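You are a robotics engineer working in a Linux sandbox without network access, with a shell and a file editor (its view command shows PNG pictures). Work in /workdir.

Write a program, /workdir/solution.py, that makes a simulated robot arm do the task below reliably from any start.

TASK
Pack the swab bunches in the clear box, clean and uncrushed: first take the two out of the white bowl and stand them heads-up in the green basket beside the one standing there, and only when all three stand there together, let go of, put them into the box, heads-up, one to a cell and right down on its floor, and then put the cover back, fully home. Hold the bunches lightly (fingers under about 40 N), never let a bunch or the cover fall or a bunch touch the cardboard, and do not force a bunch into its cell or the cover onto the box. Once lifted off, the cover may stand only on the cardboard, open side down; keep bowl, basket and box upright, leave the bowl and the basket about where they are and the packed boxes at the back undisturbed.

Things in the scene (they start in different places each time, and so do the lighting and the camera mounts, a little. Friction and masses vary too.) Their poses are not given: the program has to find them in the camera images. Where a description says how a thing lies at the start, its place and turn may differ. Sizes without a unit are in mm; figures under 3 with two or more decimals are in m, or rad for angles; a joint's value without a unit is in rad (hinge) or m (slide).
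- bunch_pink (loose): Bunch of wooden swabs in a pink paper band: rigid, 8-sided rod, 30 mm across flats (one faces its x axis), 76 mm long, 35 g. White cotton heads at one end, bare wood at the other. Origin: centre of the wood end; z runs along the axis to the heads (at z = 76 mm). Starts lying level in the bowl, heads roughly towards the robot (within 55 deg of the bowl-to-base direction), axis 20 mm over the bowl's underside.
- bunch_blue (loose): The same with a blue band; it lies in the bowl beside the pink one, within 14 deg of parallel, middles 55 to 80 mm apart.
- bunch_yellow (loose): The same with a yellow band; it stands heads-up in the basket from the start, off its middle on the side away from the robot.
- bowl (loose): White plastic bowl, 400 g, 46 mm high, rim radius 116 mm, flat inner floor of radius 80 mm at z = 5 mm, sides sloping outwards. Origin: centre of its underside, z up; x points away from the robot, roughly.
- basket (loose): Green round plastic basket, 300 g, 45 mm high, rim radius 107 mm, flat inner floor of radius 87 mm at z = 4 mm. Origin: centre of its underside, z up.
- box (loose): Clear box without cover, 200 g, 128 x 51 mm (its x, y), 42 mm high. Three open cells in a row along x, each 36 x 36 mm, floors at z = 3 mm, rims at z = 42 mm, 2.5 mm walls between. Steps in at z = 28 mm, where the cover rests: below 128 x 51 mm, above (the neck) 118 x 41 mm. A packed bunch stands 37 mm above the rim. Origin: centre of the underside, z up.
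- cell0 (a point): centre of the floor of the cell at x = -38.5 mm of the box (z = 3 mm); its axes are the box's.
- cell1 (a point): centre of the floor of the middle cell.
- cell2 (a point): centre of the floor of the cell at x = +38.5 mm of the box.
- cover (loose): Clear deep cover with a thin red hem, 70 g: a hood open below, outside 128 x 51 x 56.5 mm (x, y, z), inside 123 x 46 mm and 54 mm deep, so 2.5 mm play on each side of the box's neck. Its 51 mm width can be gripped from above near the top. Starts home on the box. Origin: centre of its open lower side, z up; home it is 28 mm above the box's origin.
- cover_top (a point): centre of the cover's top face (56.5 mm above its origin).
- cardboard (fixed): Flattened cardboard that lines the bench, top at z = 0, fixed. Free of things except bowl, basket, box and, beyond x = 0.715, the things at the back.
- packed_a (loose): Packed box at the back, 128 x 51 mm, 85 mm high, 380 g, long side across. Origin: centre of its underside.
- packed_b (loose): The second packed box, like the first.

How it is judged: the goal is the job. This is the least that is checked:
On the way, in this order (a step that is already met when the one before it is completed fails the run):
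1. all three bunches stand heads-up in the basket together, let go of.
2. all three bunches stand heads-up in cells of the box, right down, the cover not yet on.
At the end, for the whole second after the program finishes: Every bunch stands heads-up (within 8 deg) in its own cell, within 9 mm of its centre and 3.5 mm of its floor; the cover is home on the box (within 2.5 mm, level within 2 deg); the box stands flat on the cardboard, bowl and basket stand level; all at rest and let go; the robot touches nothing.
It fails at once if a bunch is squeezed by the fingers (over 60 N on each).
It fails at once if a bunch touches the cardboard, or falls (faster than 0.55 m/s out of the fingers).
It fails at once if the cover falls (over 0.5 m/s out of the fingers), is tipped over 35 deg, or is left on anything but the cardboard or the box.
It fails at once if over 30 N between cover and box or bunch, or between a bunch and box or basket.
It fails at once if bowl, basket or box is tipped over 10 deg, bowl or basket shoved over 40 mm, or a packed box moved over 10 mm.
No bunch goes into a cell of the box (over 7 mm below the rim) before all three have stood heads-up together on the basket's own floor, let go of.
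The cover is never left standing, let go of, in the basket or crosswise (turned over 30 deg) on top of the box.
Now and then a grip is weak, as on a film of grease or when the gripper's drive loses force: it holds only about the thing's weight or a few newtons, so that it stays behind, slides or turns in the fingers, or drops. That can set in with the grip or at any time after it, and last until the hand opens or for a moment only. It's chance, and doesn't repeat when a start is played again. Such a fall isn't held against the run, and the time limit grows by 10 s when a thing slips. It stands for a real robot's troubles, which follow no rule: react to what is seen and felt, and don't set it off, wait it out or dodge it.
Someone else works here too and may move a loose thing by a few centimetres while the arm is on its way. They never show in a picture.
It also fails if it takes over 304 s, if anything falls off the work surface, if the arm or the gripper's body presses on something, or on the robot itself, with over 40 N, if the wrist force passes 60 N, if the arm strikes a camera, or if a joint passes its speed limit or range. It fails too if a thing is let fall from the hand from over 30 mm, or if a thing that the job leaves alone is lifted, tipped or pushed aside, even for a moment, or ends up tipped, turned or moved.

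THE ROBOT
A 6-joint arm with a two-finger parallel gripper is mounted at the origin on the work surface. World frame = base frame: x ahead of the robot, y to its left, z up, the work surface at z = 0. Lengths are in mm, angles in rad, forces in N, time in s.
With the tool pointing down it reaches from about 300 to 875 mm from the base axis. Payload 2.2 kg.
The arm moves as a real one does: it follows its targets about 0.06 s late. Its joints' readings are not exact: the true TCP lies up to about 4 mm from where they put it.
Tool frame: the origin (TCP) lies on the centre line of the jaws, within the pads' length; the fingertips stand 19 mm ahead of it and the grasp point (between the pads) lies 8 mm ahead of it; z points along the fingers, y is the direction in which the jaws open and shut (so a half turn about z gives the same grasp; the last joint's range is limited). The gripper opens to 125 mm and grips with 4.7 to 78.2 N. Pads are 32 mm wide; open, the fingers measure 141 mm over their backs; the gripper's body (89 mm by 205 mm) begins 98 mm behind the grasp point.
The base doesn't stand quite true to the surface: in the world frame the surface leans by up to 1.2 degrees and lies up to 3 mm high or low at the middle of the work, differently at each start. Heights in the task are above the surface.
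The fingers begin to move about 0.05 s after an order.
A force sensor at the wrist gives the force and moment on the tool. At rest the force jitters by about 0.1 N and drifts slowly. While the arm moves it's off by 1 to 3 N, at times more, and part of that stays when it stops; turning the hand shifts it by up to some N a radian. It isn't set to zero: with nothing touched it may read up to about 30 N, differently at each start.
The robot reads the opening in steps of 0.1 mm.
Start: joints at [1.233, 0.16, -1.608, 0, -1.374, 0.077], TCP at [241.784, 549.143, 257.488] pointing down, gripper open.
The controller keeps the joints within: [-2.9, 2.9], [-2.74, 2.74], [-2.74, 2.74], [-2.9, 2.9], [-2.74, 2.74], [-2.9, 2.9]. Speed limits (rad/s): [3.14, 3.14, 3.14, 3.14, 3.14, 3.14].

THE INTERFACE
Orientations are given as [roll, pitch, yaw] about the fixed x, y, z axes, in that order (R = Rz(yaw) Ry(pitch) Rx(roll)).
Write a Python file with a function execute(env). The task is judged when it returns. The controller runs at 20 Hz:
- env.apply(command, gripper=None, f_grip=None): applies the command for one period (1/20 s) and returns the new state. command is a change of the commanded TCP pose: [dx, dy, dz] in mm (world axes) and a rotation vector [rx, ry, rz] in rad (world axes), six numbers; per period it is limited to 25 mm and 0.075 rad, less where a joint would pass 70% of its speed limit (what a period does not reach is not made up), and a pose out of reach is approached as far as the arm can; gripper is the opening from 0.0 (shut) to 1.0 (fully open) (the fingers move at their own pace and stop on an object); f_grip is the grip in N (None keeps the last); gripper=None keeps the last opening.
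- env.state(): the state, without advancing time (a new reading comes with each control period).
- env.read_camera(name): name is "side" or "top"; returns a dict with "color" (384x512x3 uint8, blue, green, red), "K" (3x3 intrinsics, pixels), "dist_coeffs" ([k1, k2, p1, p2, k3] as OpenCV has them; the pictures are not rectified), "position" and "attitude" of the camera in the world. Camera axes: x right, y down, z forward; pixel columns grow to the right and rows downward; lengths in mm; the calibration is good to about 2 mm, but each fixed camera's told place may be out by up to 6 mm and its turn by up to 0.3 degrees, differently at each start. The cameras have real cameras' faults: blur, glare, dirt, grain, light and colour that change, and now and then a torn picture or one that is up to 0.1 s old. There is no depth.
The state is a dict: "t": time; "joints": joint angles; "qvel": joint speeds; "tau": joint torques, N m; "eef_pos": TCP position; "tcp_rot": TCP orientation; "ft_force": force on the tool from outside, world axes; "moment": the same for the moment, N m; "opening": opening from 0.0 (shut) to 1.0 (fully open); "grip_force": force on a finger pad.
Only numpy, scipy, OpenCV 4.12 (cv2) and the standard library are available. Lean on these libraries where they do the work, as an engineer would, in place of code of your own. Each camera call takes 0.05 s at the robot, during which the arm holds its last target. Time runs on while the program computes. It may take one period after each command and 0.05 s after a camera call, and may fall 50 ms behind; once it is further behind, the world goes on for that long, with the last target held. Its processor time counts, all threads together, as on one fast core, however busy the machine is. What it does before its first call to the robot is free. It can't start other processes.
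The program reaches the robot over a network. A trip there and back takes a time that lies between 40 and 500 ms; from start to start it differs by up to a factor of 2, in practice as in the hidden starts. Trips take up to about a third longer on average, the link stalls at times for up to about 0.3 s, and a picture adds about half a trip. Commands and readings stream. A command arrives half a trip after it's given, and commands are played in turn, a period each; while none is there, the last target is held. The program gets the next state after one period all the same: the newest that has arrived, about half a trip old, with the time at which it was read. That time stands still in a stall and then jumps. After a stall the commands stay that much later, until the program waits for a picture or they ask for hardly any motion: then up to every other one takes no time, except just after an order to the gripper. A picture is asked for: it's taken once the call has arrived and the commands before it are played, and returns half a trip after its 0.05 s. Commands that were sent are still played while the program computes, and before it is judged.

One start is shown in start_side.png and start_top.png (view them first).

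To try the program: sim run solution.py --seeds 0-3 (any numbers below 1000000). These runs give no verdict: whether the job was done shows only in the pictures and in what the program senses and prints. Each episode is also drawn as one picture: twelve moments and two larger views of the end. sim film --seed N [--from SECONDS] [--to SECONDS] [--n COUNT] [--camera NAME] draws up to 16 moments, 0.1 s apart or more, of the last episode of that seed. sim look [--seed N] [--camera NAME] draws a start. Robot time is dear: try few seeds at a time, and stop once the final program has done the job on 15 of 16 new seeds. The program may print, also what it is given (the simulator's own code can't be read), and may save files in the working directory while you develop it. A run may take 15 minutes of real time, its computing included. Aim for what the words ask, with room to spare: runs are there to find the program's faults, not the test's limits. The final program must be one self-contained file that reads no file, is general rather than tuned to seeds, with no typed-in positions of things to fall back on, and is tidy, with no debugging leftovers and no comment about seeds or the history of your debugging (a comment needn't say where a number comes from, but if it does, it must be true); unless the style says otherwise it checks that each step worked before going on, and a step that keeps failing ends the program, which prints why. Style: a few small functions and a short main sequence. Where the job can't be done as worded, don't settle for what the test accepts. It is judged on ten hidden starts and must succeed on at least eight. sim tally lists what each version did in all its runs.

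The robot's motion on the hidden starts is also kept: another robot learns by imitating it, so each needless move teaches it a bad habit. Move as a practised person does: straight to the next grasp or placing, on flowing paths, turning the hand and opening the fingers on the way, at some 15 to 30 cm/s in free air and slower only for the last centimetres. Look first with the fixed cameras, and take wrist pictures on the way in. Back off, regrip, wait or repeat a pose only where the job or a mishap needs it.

View /workdir/start_side.png

View /workdir/start_top.png

```bash
cd /workdir; ls -la; sim --help; sim run --help; sim film --help; sim look --help; nproc; python3 -V
```

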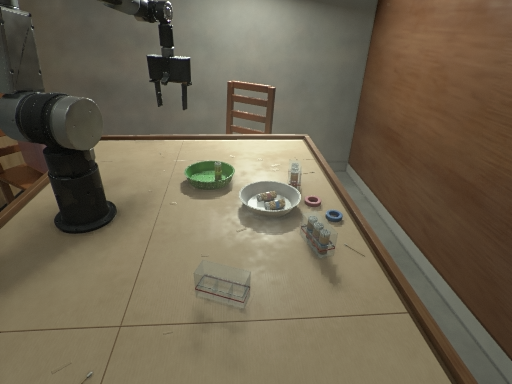

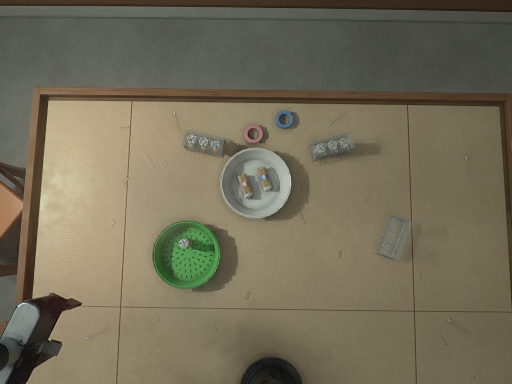

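```text
total 472
drwxr-xr-x  3 agent agent   4096 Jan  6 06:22 .
drwxr-xr-x 23 root  root    4096 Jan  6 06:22 ..
drwxr-xr-x  2 agent agent   4096 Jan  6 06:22 pics
-rw-r--r--  1 agent agent 229423 Jan  1  1970 start_side.png
-rw-r--r--  1 agent agent 235695 Jan  1  1970 start_top.png
usage: sim [-h] {run,look,film,tally} ...

positional arguments:
  {run,look,film,tally}

options:
  -h, --help            show this help message and exit
usage: sim run [-h] [--seeds SEEDS] [--film] program

positional arguments:
  program

options:
  -h, --help     show this help message and exit
  --seeds SEEDS
  --film
usage: sim film [-h] [--seed SEED] [--from START] [--to STOP] [--n N]
                [--camera CAMERA]

options:
  -h, --help       show this help message and exit
  --seed SEED
  --from START
  --to STOP
  --n N
  --camera CAMERA
usage: sim look [-h] [--seed SEED] [--camera CAMERA]

options:
  -h, --help       show this help message and exit
  --seed SEED
  --camera CAMERA
4
Python 3.13.15
```

```bash
cd /workdir; mkdir -p data; cat > probe.py <<'E'
import numpy as np, cv2, pickle, time, os
def execute(env):
    s=env.state(); print(s)
    out={'s':s,'side':[],'top':[]}
    for i in range(4):
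        for n in('top','side'):
            c=env.read_camera(n); out[n].append(c); print(n,env.state()['t'])
    for n in('top','side'):
        print({k:v for k,v in out[n][0].items() if k!='color'})
    k=len(os.listdir('data'))
    pickle.dump(out,open('data/start%d_%d.pkl'%(k,os.getpid()),'wb'))
E
sim run probe.py --seeds 0-1; ls data pics; sim look --seed 2; sim tally
```

```text
seed 0: ran (3.43 s)
  peaks (forces smoothed over 0.04 s; joint_speed as a share of its limit): {'wrist_N': 0.11, 'joint_speed': 0.0}
  printed:
    {'t': 0.0, 'joints': array([ 1.23275645,  0.160127  , -1.61807183,  0.00243821, -1.37355371,
            0.07668916]), 'qvel': array([ 0.00145735, -0.00011432, -0.00282942, -0.00081124, -0.00227606,
            0.00025965]), 'tau': array([-6.46728409e-02, -4.45347307e+01,  3.01077497e+01, -1.82731795e+00,
           -8.30632494e-02,  2.14952742e-03]), 'eef_pos': array([239.26748111, 544.78567655, 251.86689691]), 'tcp_rot': array([-3.13999205,  0.0103134 ,  1.15558559]), 'ft_force': array([  5.07531198,   9.89508466, -16.58321834]), 'moment': array([ 0.23546757, -0.30025101, -0.10597827]), 'grip_force': 0.0, 'opening': 1.0001599488163784}
    top 0.1833
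    side 0.4417
    top 0.7083
    side 0.9667
    top 1.25
    side 1.5083
    top 1.8
    side 2.0417
    {'K': array([[369.616     ,   0.        , 258.42266667],
           [  0.        , 369.728     , 193.20133333],
           [  0.        ,   0.        ,   1.        ]]), 'dist_coeffs': array([ 5.900e-03, -4.444e-02, -1.500e-04, -7.000e-05,  3.001e-02]), 'position': array([ 477.36547102,   10.55697918, 1213.93640421]), 'attitude': array([-3.02580716,  0.00911013, -1.57813587])}
    {'K': array([[314.832,   0.   , 253.036],
           [  0.   , 314.448, 193.508],
           [  0.   ,   0.   ,   1.   ]]), 'dist_coeffs': array([-0.05248,  0.06424,  0.00052,  0.00041, -0.0226 ]), 'position': array([ 484.76551864, -981.3634504 ,  608.06252144]), 'attitude': array([-2.05196067, -0.00621462, -0.12244351])}
seed 1: ran (3.09 s)
  peaks (forces smoothed over 0.04 s; joint_speed as a share of its limit): {'wrist_N': 0.14, 'joint_speed': 0.0}
  printed:
    {'t': 0.0, 'joints': array([ 1.23293229,  0.16013045, -1.61813962,  0.00257155, -1.37356298,
            0.07670233]), 'qvel': array([ 2.45823590e-05,  9.68623691e-04, -3.20269745e-03,  8.11381235e-04,
            3.52521195e-03,  1.59109385e-03]), 'tau': array([-6.78074152e-01, -4.37561989e+01,  3.02889417e+01, -1.92026087e+00,
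           -6.07047776e-02,  3.76481913e-03]), 'eef_pos': array([239.1127301 , 544.80771065, 251.82109155]), 'tcp_rot': array([-3.13986829,  0.01040375,  1.15572211]), 'ft_force': array([ 1.51231301, -9.333216  , -4.27350748]), 'moment': array([-0.09221151,  0.04518051, -0.11569371]), 'grip_force': 0.0, 'opening': 1.0001599488163784}
    top 0.1667
    side 0.3917
    top 0.6083
    side 0.8167
    top 1.075
    side 1.2917
    top 1.5167
    side 1.7333
    {'K': array([[369.616     ,   0.        , 258.42266667],
           [  0.        , 369.728     , 193.20133333],
           [  0.        ,   0.        ,   1.        ]]), 'dist_coeffs': array([ 5.900e-03, -4.444e-02, -1.500e-04, -7.000e-05,  3.001e-02]), 'position': array([ 479.87605104,   35.99624406, 1234.49750667]), 'attitude': array([-3.03269416e+00,  1.78101540e-03, -1.59088259e+00])}
    {'K': array([[314.832,   0.   , 253.036],
           [  0.   , 314.448, 193.508],
           [  0.   ,   0.   ,   1.   ]]), 'dist_coeffs': array([-0.05248,  0.06424,  0.00052,  0.00041, -0.0226 ]), 'position': array([ 494.60040306, -959.50981511,  633.82139339]), 'attitude': array([-2.08067844,  0.04105841, -0.13910417])}
2 run
data:
start0_875.pkl
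start1_876.pkl

pics:
picture: /workdir/pics/look_1.png
version 1, probe.py: 2 runs, on seeds 0-1; peak wrist force 0 N, highest fall 0 mm, largest shift of a thing to be left alone 0 mm
The program as it stands hasn't run.
```

```bash
cd /workdir; for s in 3 4 5 6 7 8 9; do sim look --seed $s; done; ls -la pics; python3 -c "
import cv2,glob
for f in sorted(glob.glob('pics/*')): print(f,cv2.imread(f).shape)"
```

View /workdir/pics/look_1.png

```text
picture: /workdir/pics/look_2.png
picture: /workdir/pics/look_3.png
picture: /workdir/pics/look_4.png
picture: /workdir/pics/look_5.png
picture: /workdir/pics/look_6.png
picture: /workdir/pics/look_7.png
picture: /workdir/pics/look_8.png
total 1992
drwxr-xr-x 2 agent agent   4096 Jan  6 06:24 .
drwxr-xr-x 4 agent agent   4096 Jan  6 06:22 ..
-rw-r--r-- 1 agent agent 233637 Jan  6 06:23 look_1.png
-rw-r--r-- 1 agent agent 230127 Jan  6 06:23 look_2.png
-rw-r--r-- 1 agent agent 340048 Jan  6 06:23 look_3.png
-rw-r--r-- 1 agent agent 274501 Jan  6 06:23 look_4.png
-rw-r--r-- 1 agent agent 224294 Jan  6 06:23 look_5.png
-rw-r--r-- 1 agent agent 243444 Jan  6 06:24 look_6.png
-rw-r--r-- 1 agent agent 241133 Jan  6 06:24 look_7.png
-rw-r--r-- 1 agent agent 222735 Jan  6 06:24 look_8.png
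pics/look_1.png (384, 512, 3)
pics/look_2.png (384, 512, 3)
pics/look_3.png (384, 512, 3)
pics/look_4.png (384, 512, 3)
pics/look_5.png (384, 512, 3)
pics/look_6.png (384, 512, 3)
pics/look_7.png (384, 512, 3)
pics/look_8.png (384, 512, 3)
```

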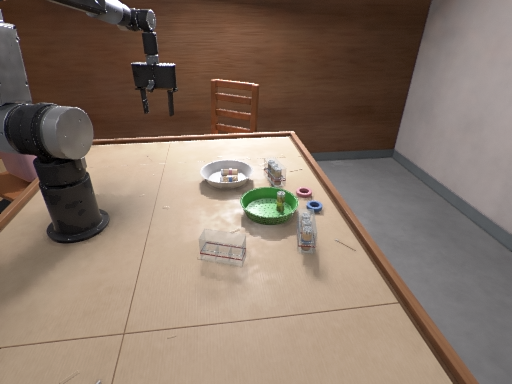

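```bash
cd /workdir; rm data/*; cat > probe.py <<'E'
import numpy as np, cv2, pickle, time, os
def execute(env):
    s=env.state()
    out={'s':s,'side':[],'top':[]}
    for i in range(3):
        for n in('top','side'):
            c=env.read_camera(n); out[n].append(c)
    k=int(out['top'][0]['position'][2]*1000)
    pickle.dump(out,open('data/start_%d.pkl'%k,'wb')); print(k, env.state()['t'])
E
sim run probe.py --seeds 0-15 | grep -v peaks | tr '\n' ' ' | tee log0; ls data pics
```

```text
seed 0: ran (2.9 s)   printed:     1213936 1.5083 seed 1: ran (2.65 s)   printed:     1234497 1.2917 seed 2: ran (2.93 s)   printed:     1236837 1.5583 seed 3: ran (2.81 s)   printed:     1233713 1.45 seed 4: ran (3.15 s)   printed:     1240422 1.7667 seed 5: ran (2.75 s)   printed:     1222749 1.3917 seed 6: ran (2.8 s)   printed:     1229634 1.4417 seed 7: ran (2.68 s)   printed:     1216184 1.275 seed 8: ran (3.05 s)   printed:     1228779 1.675 seed 9: ran (2.66 s)   printed:     1237997 1.3083 seed 10: ran (2.67 s)   printed:     1245474 1.3167 seed 11: ran (2.56 s)   printed:     1239223 1.2 seed 12: ran (2.93 s)   printed:     1225050 1.5667 seed 13: ran (2.79 s)   printed:     1240396 1.425 seed 14: ran (3.03 s)   printed:     1228741 1.6417 seed 15: ran (2.67 s)   printed:     1234716 1.3083 16 run data:
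start_1213936.pkl
start_1216184.pkl
start_1222749.pkl
start_1225050.pkl
start_1228741.pkl
start_1228779.pkl
start_1229634.pkl
start_1233713.pkl
start_1234497.pkl
start_1234716.pkl
start_1236837.pkl
start_1237997.pkl
start_1239223.pkl
start_1240396.pkl
start_1240422.pkl
start_1245474.pkl

pics:
look_1.png
look_2.png
look_3.png
look_4.png
look_5.png
look_6.png
look_7.png
look_8.png
```

```bash
cd /workdir; python3 - <<'E'
import re,os,pickle,cv2,numpy as np
for s,k in re.findall(r'seed (\d+):.*?printed:\s+(\d+)',open('log0').read()):
    os.rename(f'data/start_{k}.pkl',f'data/s{s}.pkl')
D=[pickle.load(open(f'data/s{i}.pkl','rb')) for i in range(16)]
for n,crop in(('top',(slice(70,330),slice(60,460))),('side',(slice(110,370),slice(90,490)))):
    t=[d[n][0]['color'][crop] for d in D]
    cv2.imwrite(f'm_{n}.png',np.vstack([np.hstack(t[i*4:i*4+4]) for i in range(4)]))
E
```

View /workdir/m_top.png

View /workdir/m_side.png

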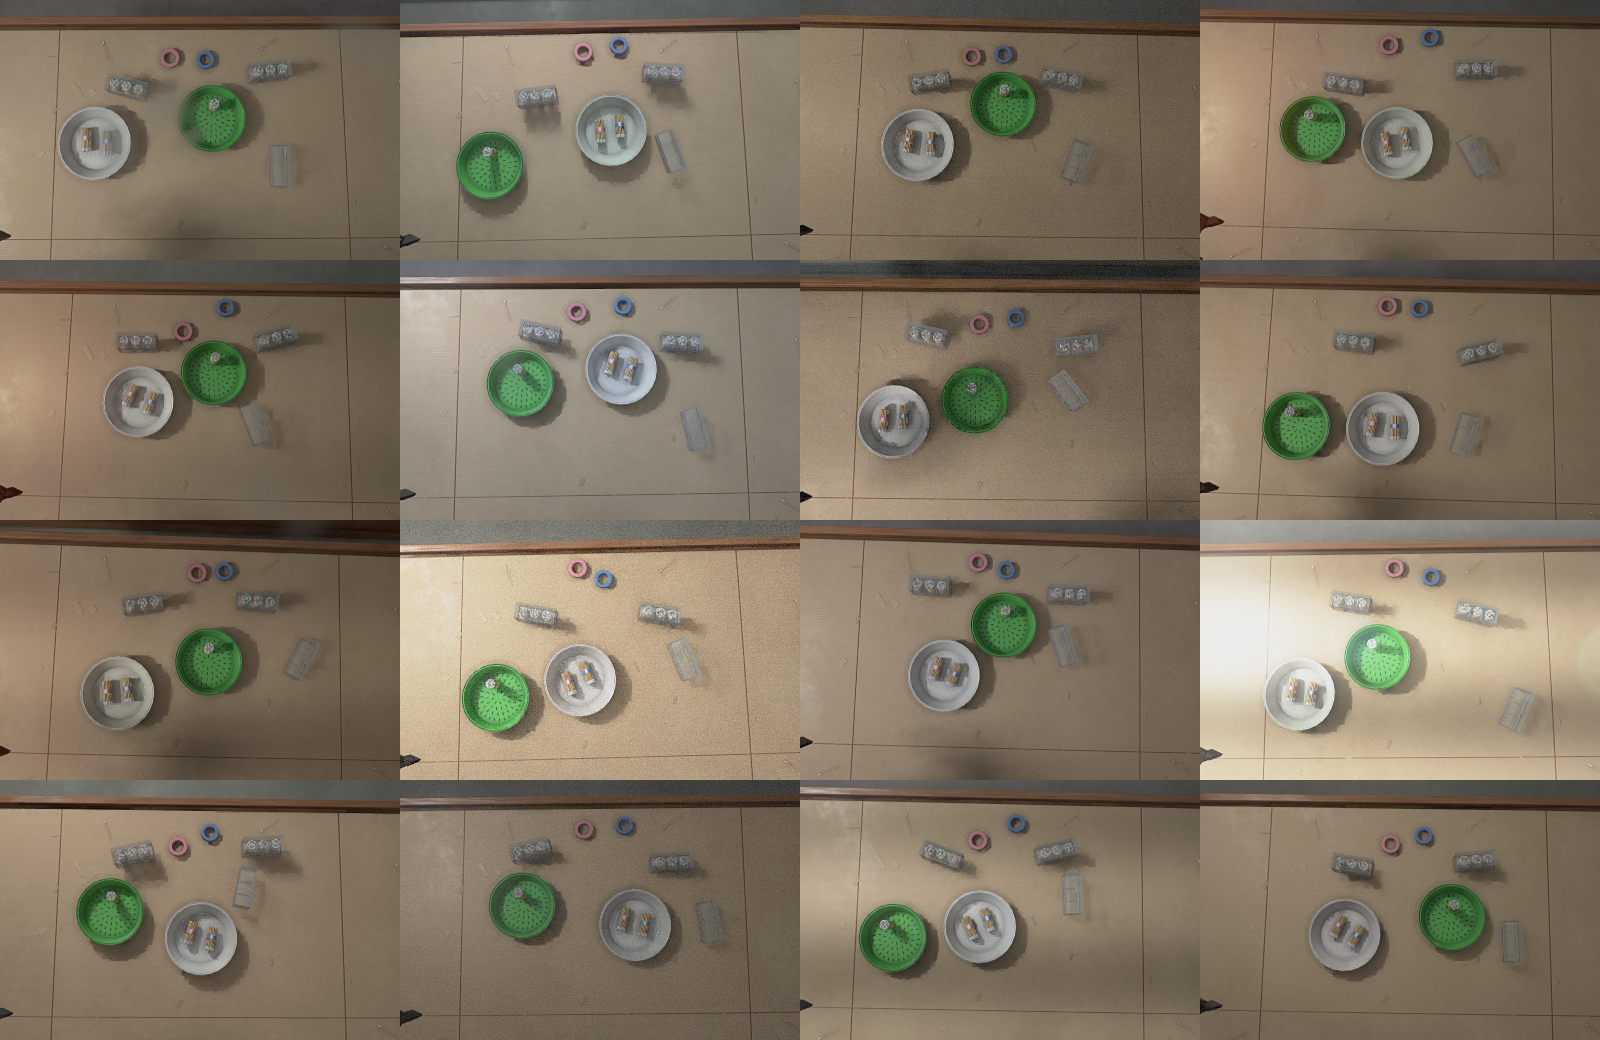

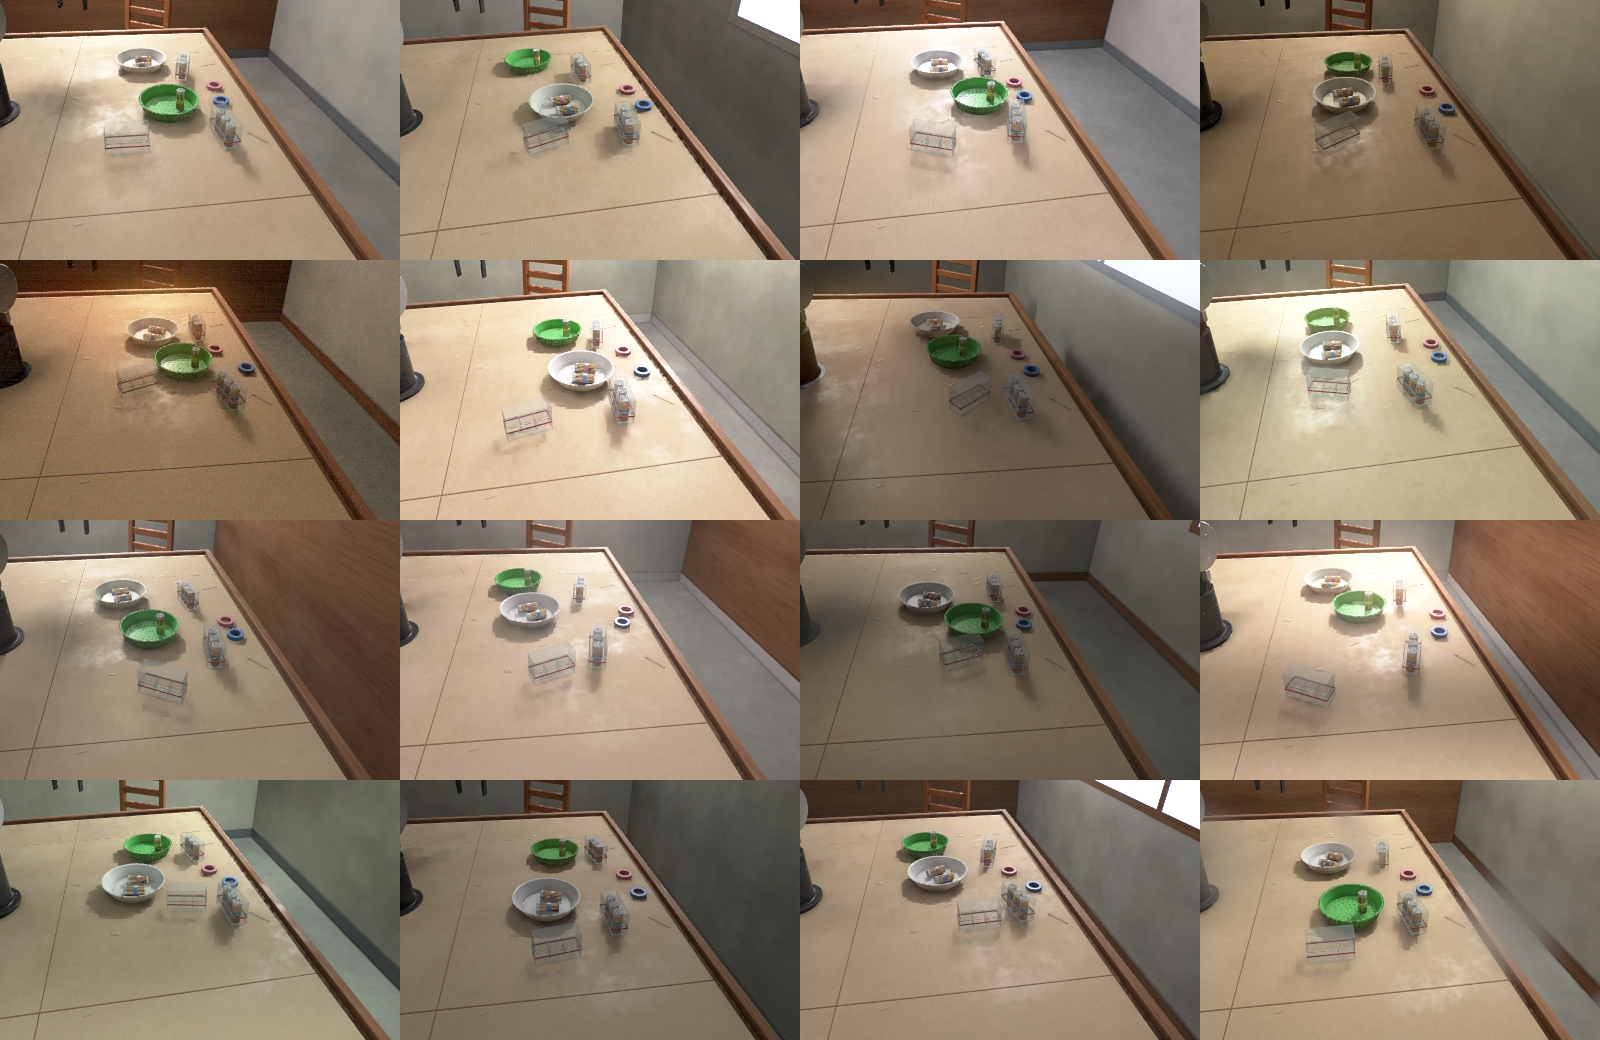

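```bash
cd /workdir; python3 - <<'E'
import re,os,pickle,cv2,numpy as np
D=[pickle.load(open(f'data/s{i}.pkl','rb')) for i in range(16)]
bt=[(280,166),(669,151),(1076,161),(1474,157),(256,424),(695,429),(1068,389),(1466,434),(302,659),(684,659),(1063,646),(1517,710),(245,889),(709,922),(1072,893),(1512,941)]
bs=[(127,138),(546,133),(932,138),(1338,133),(137,379),(527,418),(969,394),(1329,385),(163,684),(552,666),(960,652),(1309,686),(186,895),(556,945),(979,915),(1330,947)]
for n,b,o in(('top',bt,(60,70)),('side',bs,(90,110))):
    t=[]
    for i,d in enumerate(D):
        u=b[i][0]%400+o[0]; v=b[i][1]%260+o[1]
        t.append(cv2.resize(d[n][0]['color'][v-32:v+32,u-36:u+36],None,fx=5,fy=5,interpolation=cv2.INTER_CUBIC))
    cv2.imwrite(f'm_{n}.png',np.vstack([np.hstack(t[i*4:i*4+4]) for i in range(4)]))
E
```

View /workdir/m_top.png

View /workdir/m_side.png

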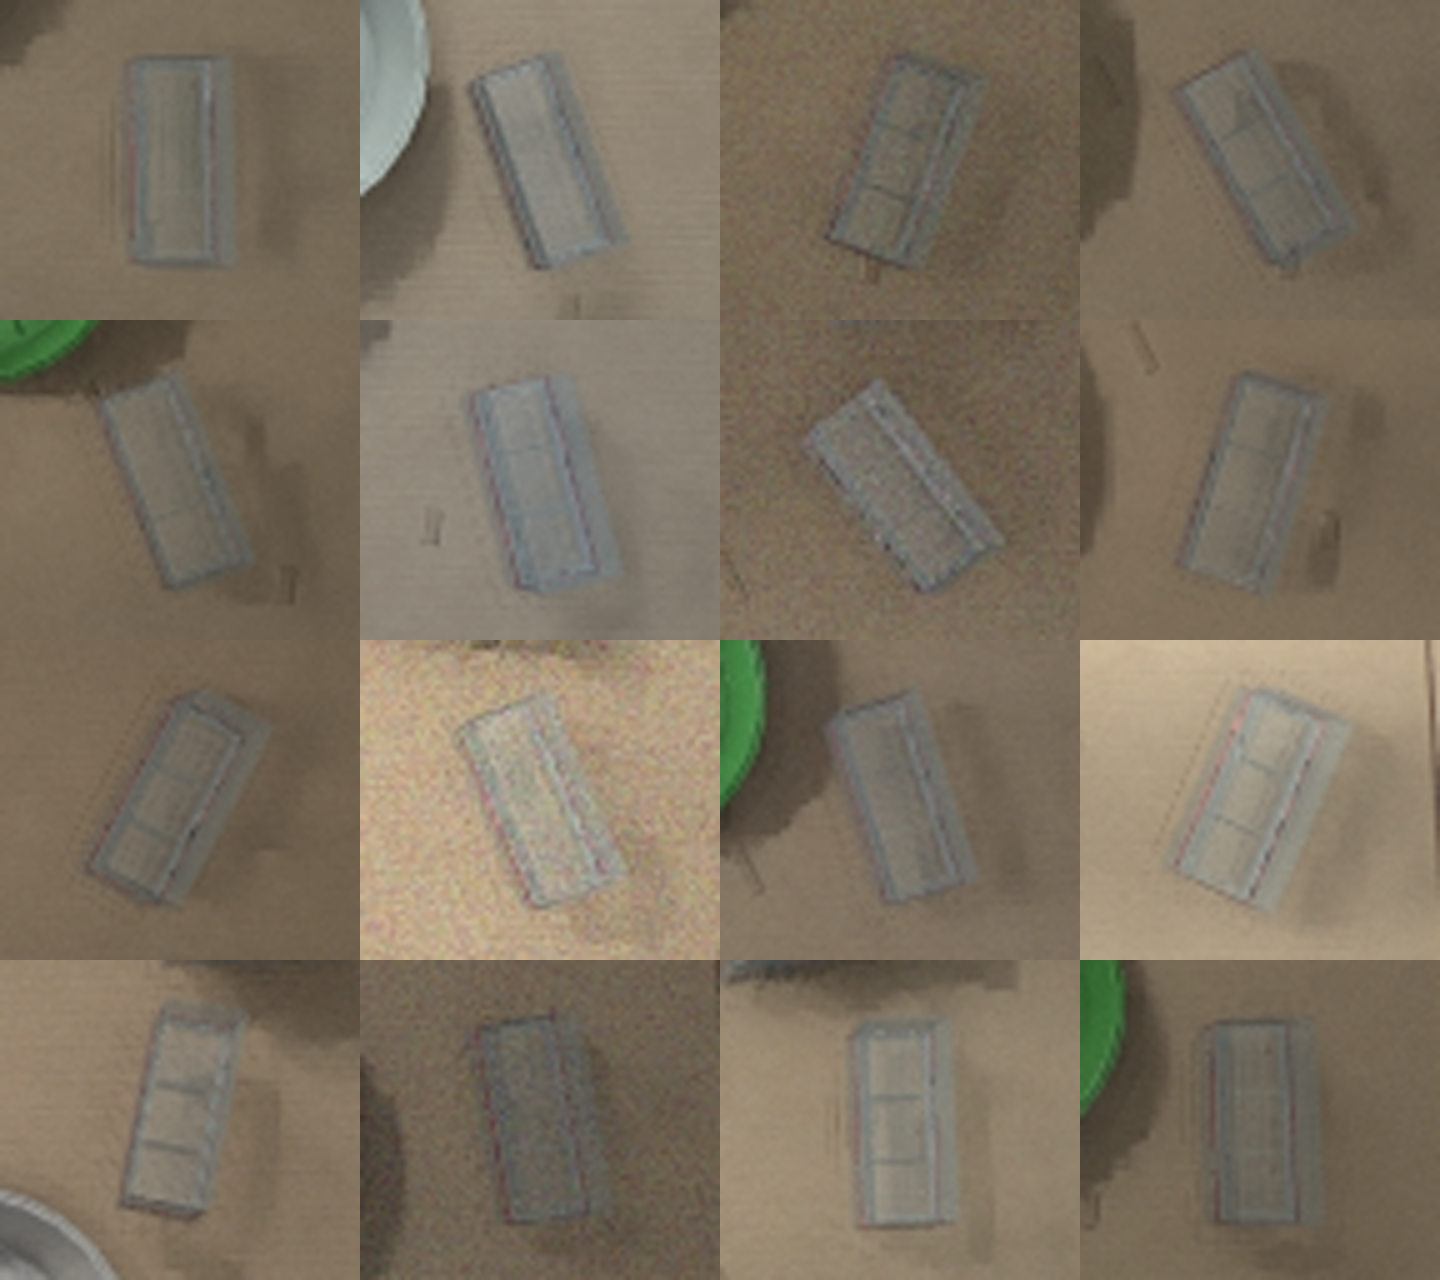

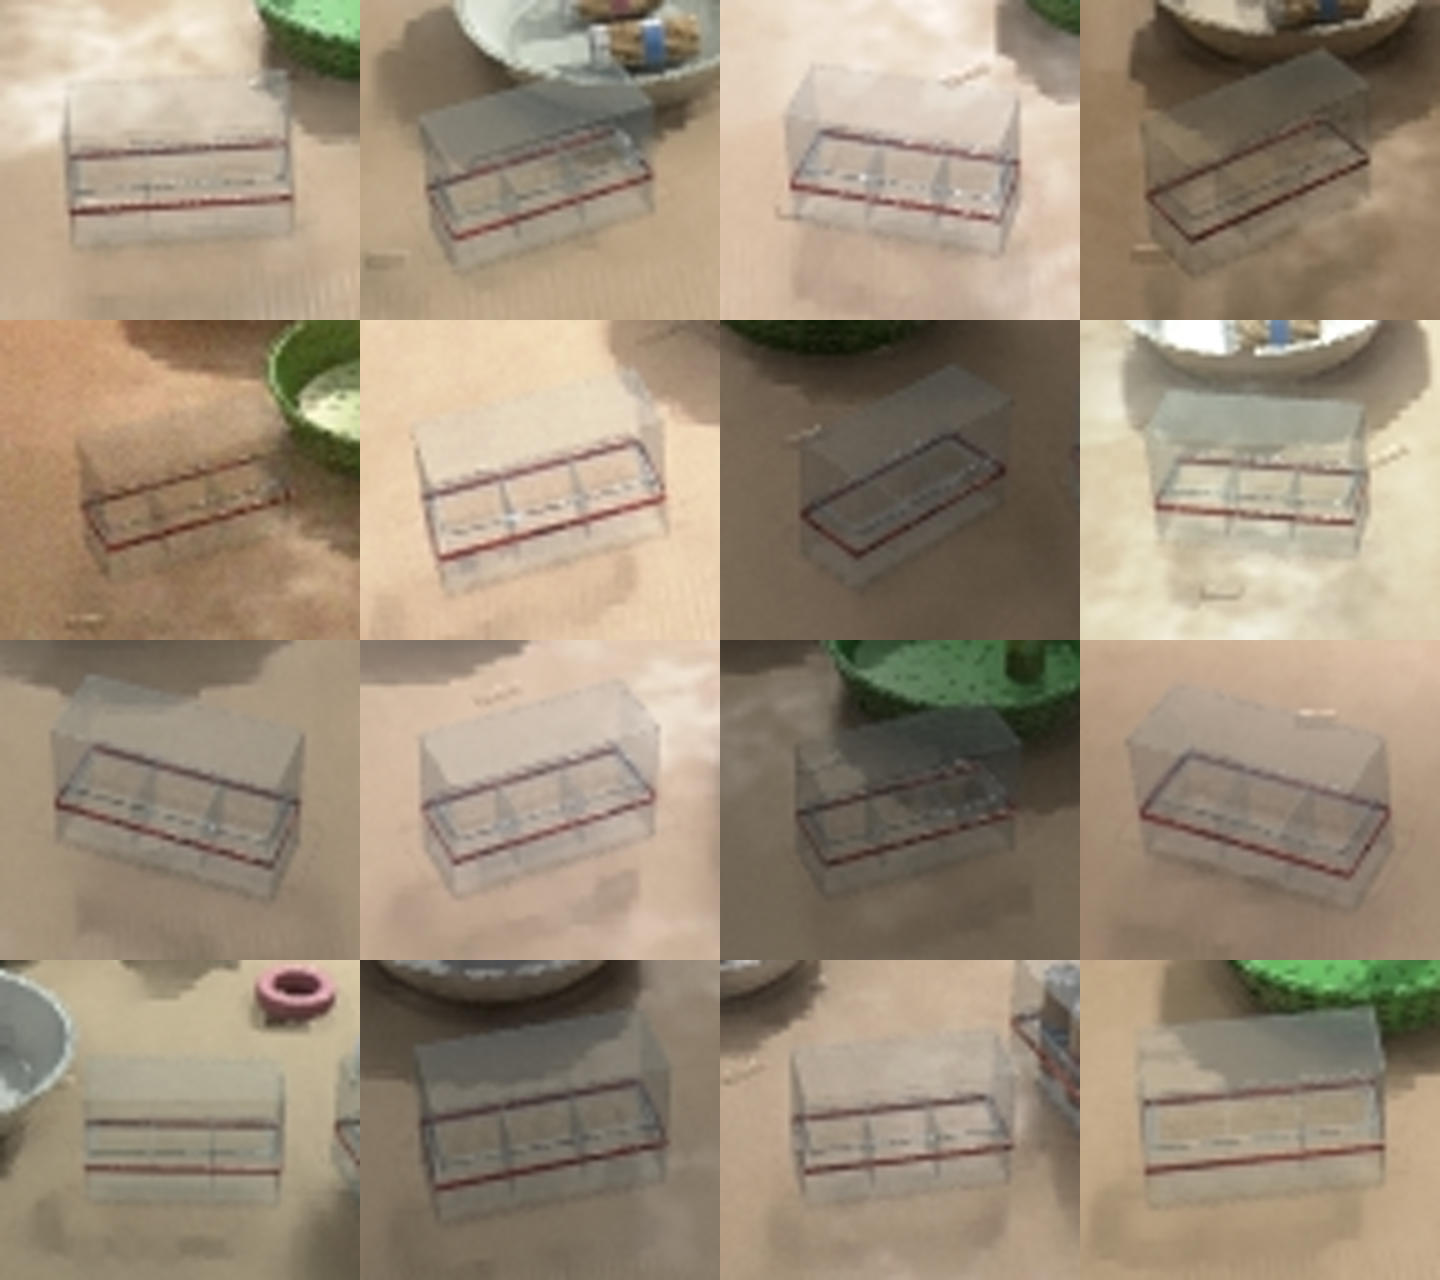

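```bash
cd /workdir; python3 - <<'E'
import re,os,pickle,cv2,numpy as np
D=[pickle.load(open(f'data/s{i}.pkl','rb')) for i in range(16)]
bt=[(95,143),(611,130),(917,145),(1397,143),(138,402),(621,369),(893,421),(1383,428),(117,693),(580,680),(943,675),(1300,694),(201,938),(635,925),(980,927),(1345,934)]
bs=[(212,118),(489,165),(1003,103),(1312,129),(213,372),(520,383),(974,400),(1296,426),(208,661),(495,698),(1003,625),(1377,657),(110,911),(521,905),(893,938),(1451,917)]
for n,b,o in(('a',bt,(60,70)),('b',bs,(60,70))):
    t=[]
    for i,d in enumerate(D):
        u=b[i][0]%400+o[0]; v=b[i][1]%260+o[1]
        t.append(cv2.resize(d['top'][0]['color'][v-40:v+40,u-40:u+40],None,fx=4.5,fy=4.5,interpolation=cv2.INTER_CUBIC))
    cv2.imwrite(f'm_{n}.png',np.vstack([np.hstack(t[i*4:i*4+4]) for i in range(4)]))
for d in D: print(d['top'][0]['position'].round(),d['side'][0]['position'].round(), d['s']['eef_pos'].round(1))
E
```

View /workdir/m_a.png

View /workdir/m_b.png

```text
[ 477.   11. 1214.] [ 485. -981.  608.] [239.3 544.8 251.9]
[ 480.   36. 1234.] [ 495. -960.  634.] [239.1 544.8 251.8]
[ 467.   34. 1237.] [ 478. -965.  638.] [239.3 544.7 251.9]
[ 459.   28. 1234.] [ 452. -954.  606.] [239.5 544.7 251.9]
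[ 475.   26. 1240.] [ 507. -985.  653.] [239.2 544.8 251.8]
[ 470.   25. 1223.] [ 467. -974.  618.] [239.3 544.8 251.9]
[ 514.   16. 1230.] [ 494. -976.  630.] [240.5 548.8 253.5]
[ 445.    5. 1216.] [ 460. -989.  621.] [239.4 544.8 251.9]
[ 500.   45. 1229.] [ 504. -972.  657.] [239.1 544.3 248.4]
[ 486.   43. 1238.] [ 506. -953.  647.] [239.1 544.8 251.8]
[ 513.   15. 1245.] [ 511. -961.  651.] [240.7 549.4 257.3]
[ 457.   35. 1239.] [ 486. -972.  662.] [240.9 549.3 257.3]
[ 463.   53. 1225.] [ 459. -949.  658.] [239.4 544.7 251.8]
[ 508.   25. 1240.] [ 479. -972.  643.] [239.2 544.8 251.8]
[ 479.   43. 1229.] [ 470. -973.  641.] [239.4 544.7 251.8]
[ 462.   20. 1235.] [ 477. -973.  628.] [239.3 544.8 251.9]
```

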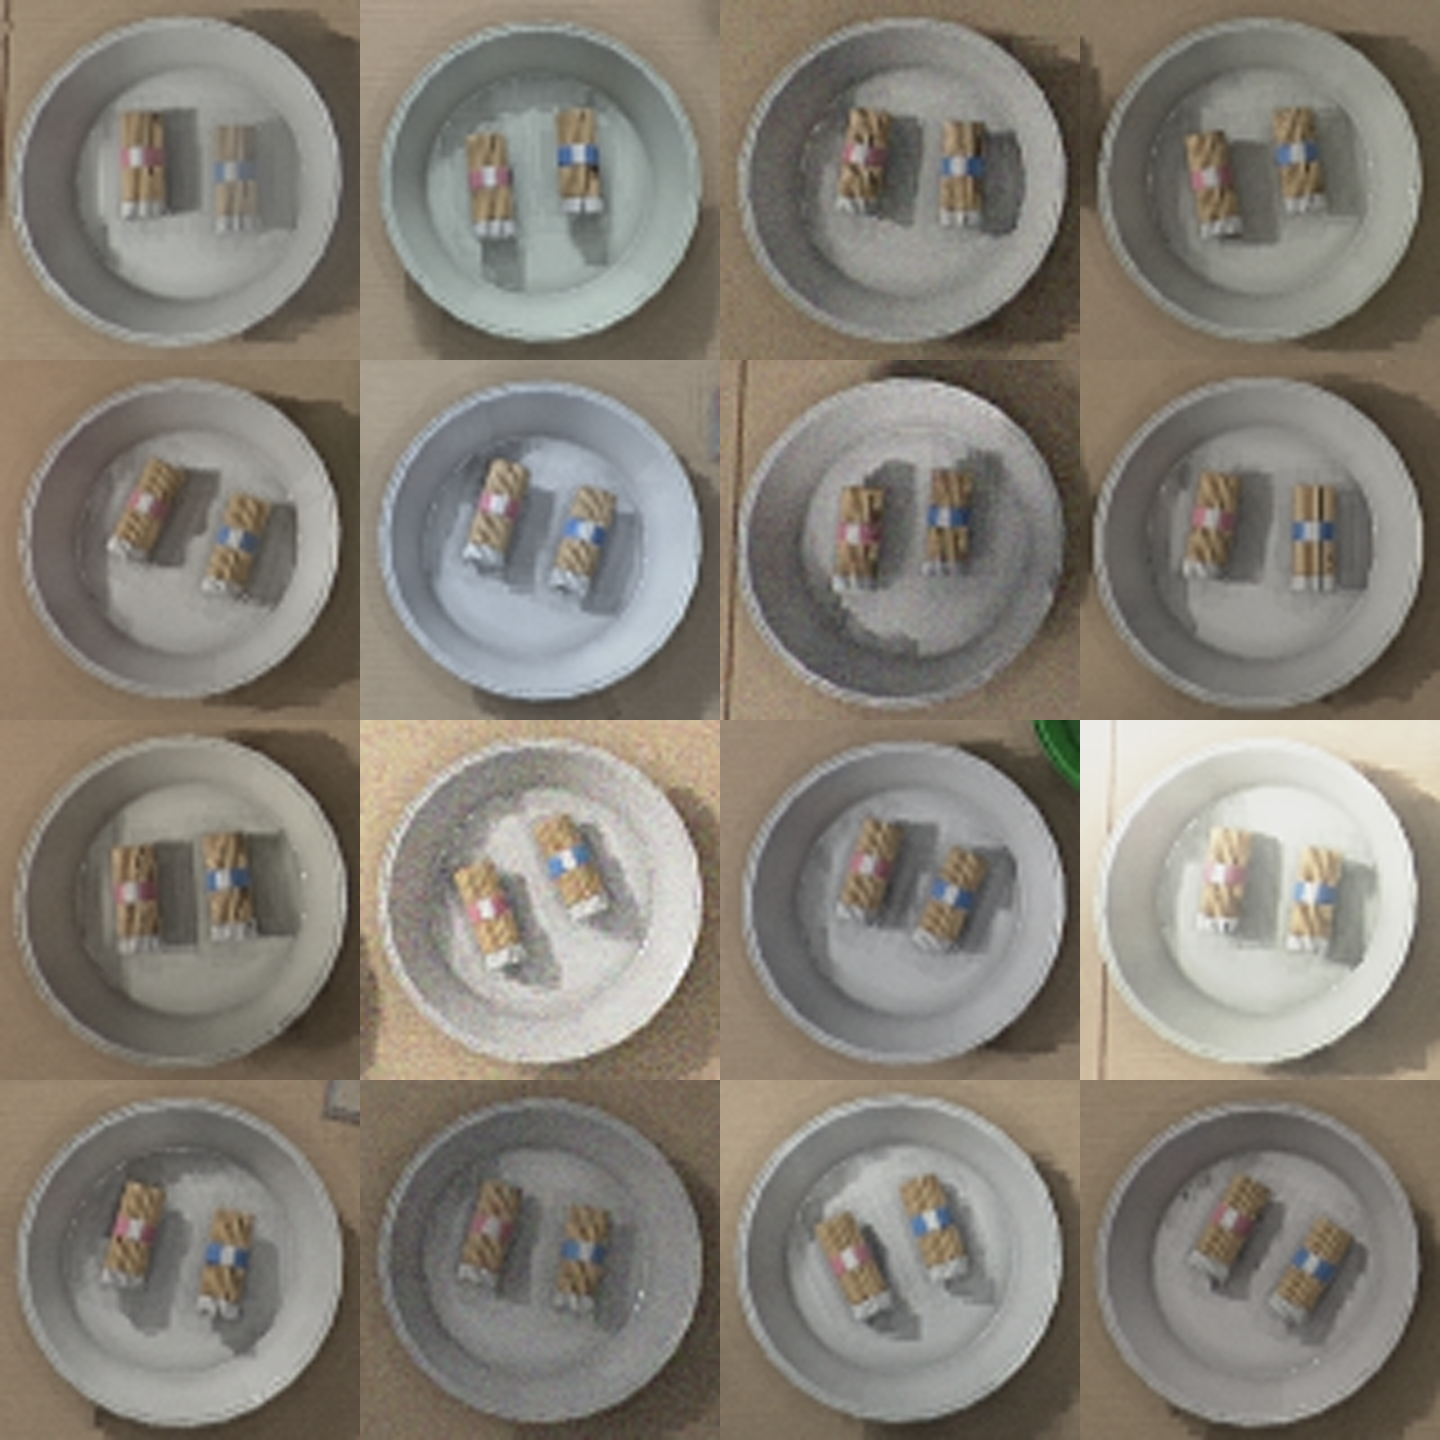

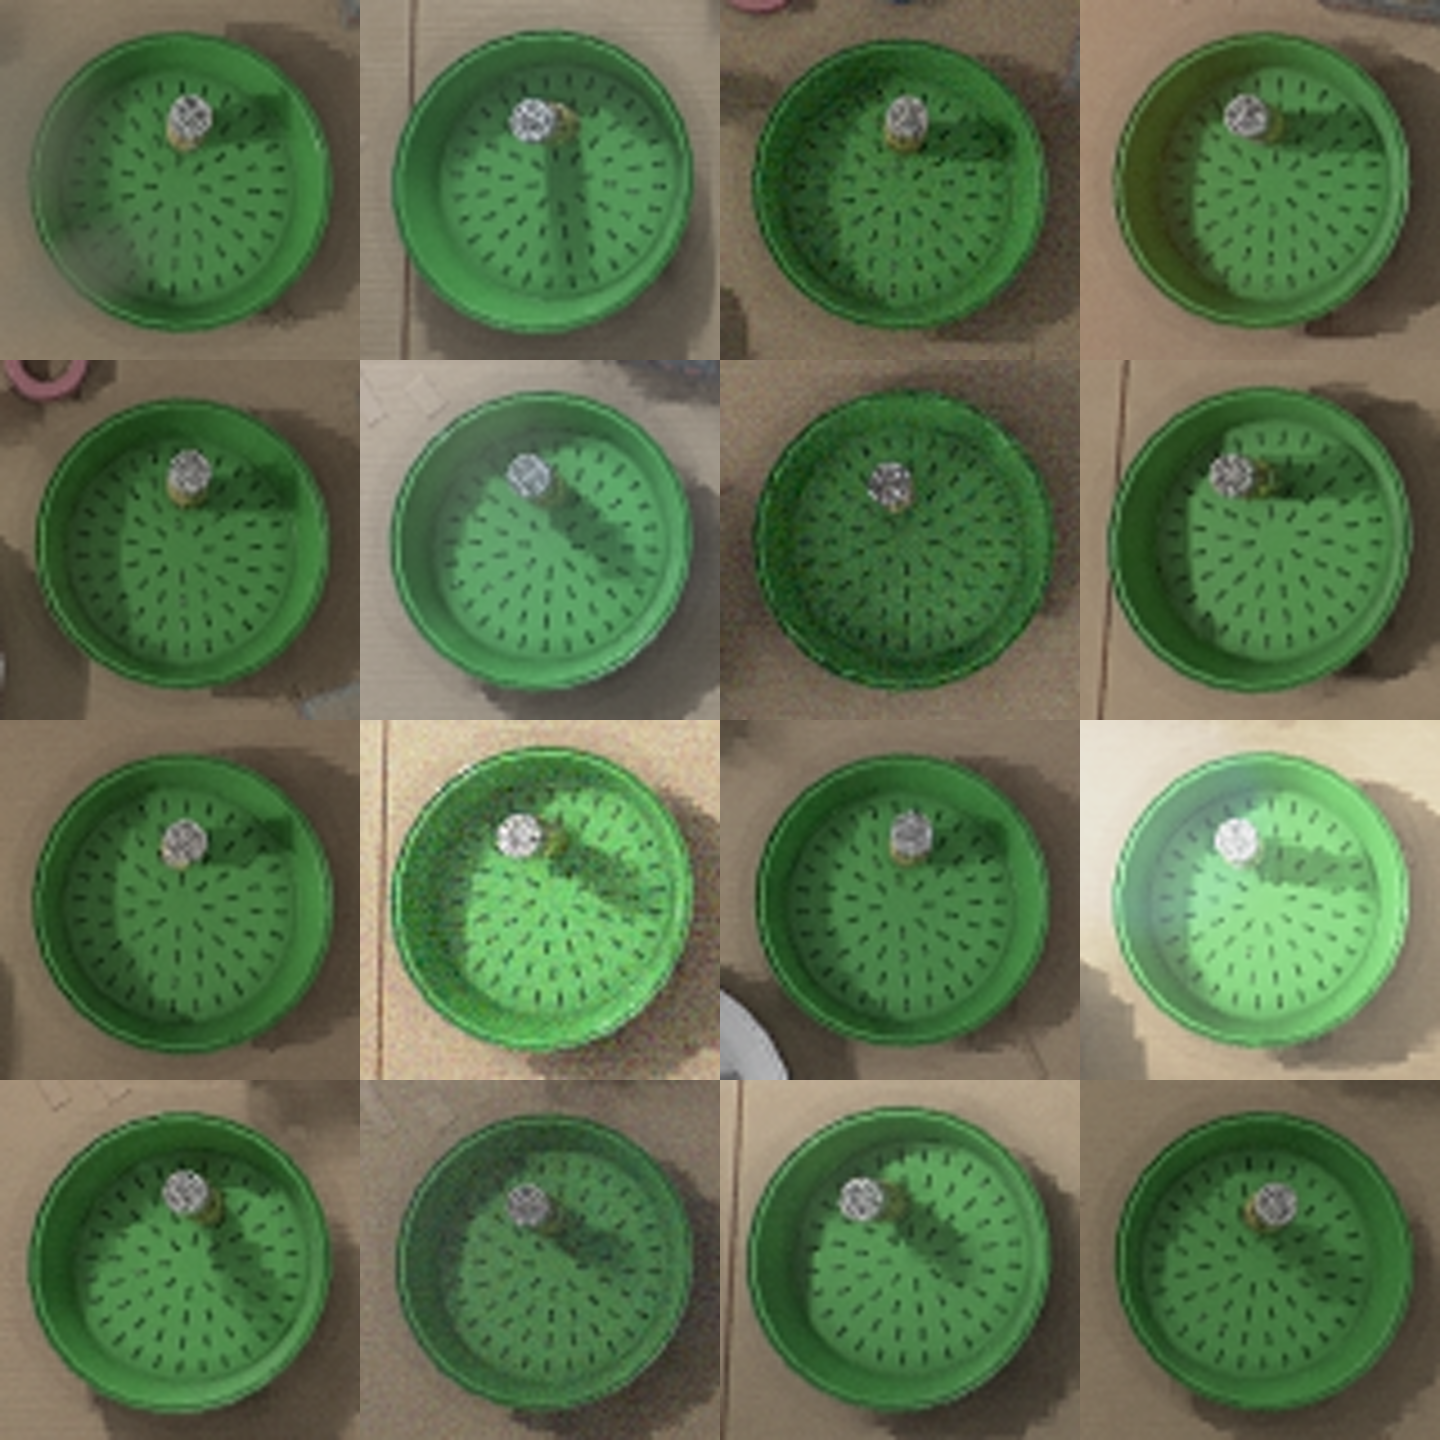

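```bash
cd /workdir; cat > explore.py <<'E'
import numpy as np, cv2, pickle
from scipy.spatial.transform import Rotation as Rot
def execute(env):
    log=[];pics=[]
    s=env.state()
    P=np.array([241.784, 549.143, 257.488]); R=Rot.from_euler('xyz',[np.pi,0,1.156])
    def step(p,r,g=None):
        nonlocal P,R,s
        s=env.apply(np.r_[p-P,(r*R.inv()).as_rotvec()],g); P,R=p.copy(),r
        log.append((P.copy(),R.as_rotvec(),s))
    def go(p,r,g=None,v=200):
        p=np.array(p,float);p0,r0=P.copy(),R; w=(r*r0.inv()).as_rotvec()
        n=int(max(np.linalg.norm(p-p0)/v,np.linalg.norm(w)/0.6,0.3)*20)
        for i in range(1,n+1):
            u=i/n;u=u*u*(3-2*u); step(p0+(p-p0)*u,Rot.from_rotvec(w*u)*r0,g)
    def hold(n,g=None):
        for i in range(n): step(P,R,g)
    def pic():
        hold(10)
        a={n:env.read_camera(n) for n in('top','side')}; a['s']=env.state(); pics.append(a)
        s=a['s'];print(s['t'],(s['eef_pos']-P).round(2),(Rot.from_euler('xyz',s['tcp_rot'])*R.inv()).as_rotvec().round(4),s['joints'].round(2),s['ft_force'].round(1),s['opening'])
    def ori(yaw,tilt=0): return Rot.from_euler('z',yaw)*Rot.from_euler('y',-tilt)*Rot.from_euler('x',np.pi)
    pic()
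    go([520,250,150],ori(0.3,0.6),0.4);pic()
    go([520,0,150],ori(0,-0.9));pic()
    go([550,-280,130],ori(0),0.6);pic()
    go([480,-620,330],ori(0),1.0);pic()
    go([480,-620,330],ori(-np.pi/2),1.0);pic()
    hold(20,0.3);pic()
    go([480,-620,330],ori(-np.pi/4),0.3);pic()
    go([400,-280,60],ori(0),0.3);pic()
    go([400,-280,34],ori(0),0.3);hold(10)
    f0=s['ft_force'].copy()
    for i in range(200):
        step(P-[0,0,0.25],R)
        if (s['ft_force']-f0)[2]>12:break
    hold(10);pic()
    go([400,-280,100],ori(0),0.3)
    pickle.dump((log,pics),open('data/ex.pkl','wb'))
E
sim run explore.py --seeds 0
```

```text
seed 0: ran (32.79 s)
  peaks (forces smoothed over 0.04 s; joint_speed as a share of its limit): {'wrist_N': 30.13, 'joint_speed': 0.3}
  printed:
    0.9667 [-2.49 -4.37 -5.62] [-0.0088  0.0056 -0.0005] [ 1.23  0.16 -1.62  0.   -1.37  0.08] [  5.    9.6 -16.5] 1.0001599488163784
    4.125 [ 0.03 -0.2  -0.08] [-0.      0.0001 -0.0003] [ 0.64 -0.27 -2.4  -0.43 -0.47  0.68] [  5.4   9.5 -16.2] 0.4002719129878438
    7.675 [0.32 0.05 0.15] [ 0.0001 -0.0008 -0.    ] [ 0.06  0.88 -1.09  0.05 -2.07  0.06] [  5.3   9.6 -17.1] 0.4002719129878438
    10.2333 [-0.09  0.08 -0.05] [0.     0.0002 0.0001] [-0.4   0.3  -1.69 -0.   -1.15 -0.4 ] [  5.5   9.4 -16.5] 0.5998880358285348
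    13.275 [-0.06  0.04  0.04] [0.0001 0.0002 0.0002] [-0.85  0.64 -0.86 -0.   -1.64 -0.85] [  5.8   9.4 -16.8] 1.0001599488163784
    16.9333 [-0.15  0.12 -0.16] [ 0.0003  0.0005 -0.0001] [-0.85  0.64 -0.86 -0.   -1.64  0.72] [  5.4   8.6 -16.4] 1.0001599488163784
    18.9917 [ 0.02  0.08 -0.19] [ 0.0002  0.     -0.    ] [-0.85  0.64 -0.86  0.   -1.64  0.72] [  5.1   8.4 -16.7] 0.3004638515674984
    21.3333 [ 0.02  0.07 -0.19] [0.0002 0.     0.0001] [-0.85  0.64 -0.86  0.   -1.64 -0.07] [  6.1   8.8 -16.6] 0.3004638515674984
    24.8083 [ 0.11 -0.27  0.07] [-0.0004 -0.0005 -0.0003] [-0.52  0.09 -2.08 -0.   -0.97 -0.52] [  5.6   8.9 -16. ] 0.3004638515674984
    30.9167 [ 0.12 -0.18  3.42] [0.0009 0.0021 0.0011] [-0.52  0.16 -2.09 -0.   -0.89 -0.52] [ 1.1 13.9 13. ] 0.3004638515674984
seed 0 drawn, picture: /workdir/pics/film_19_0.png
1 run
```

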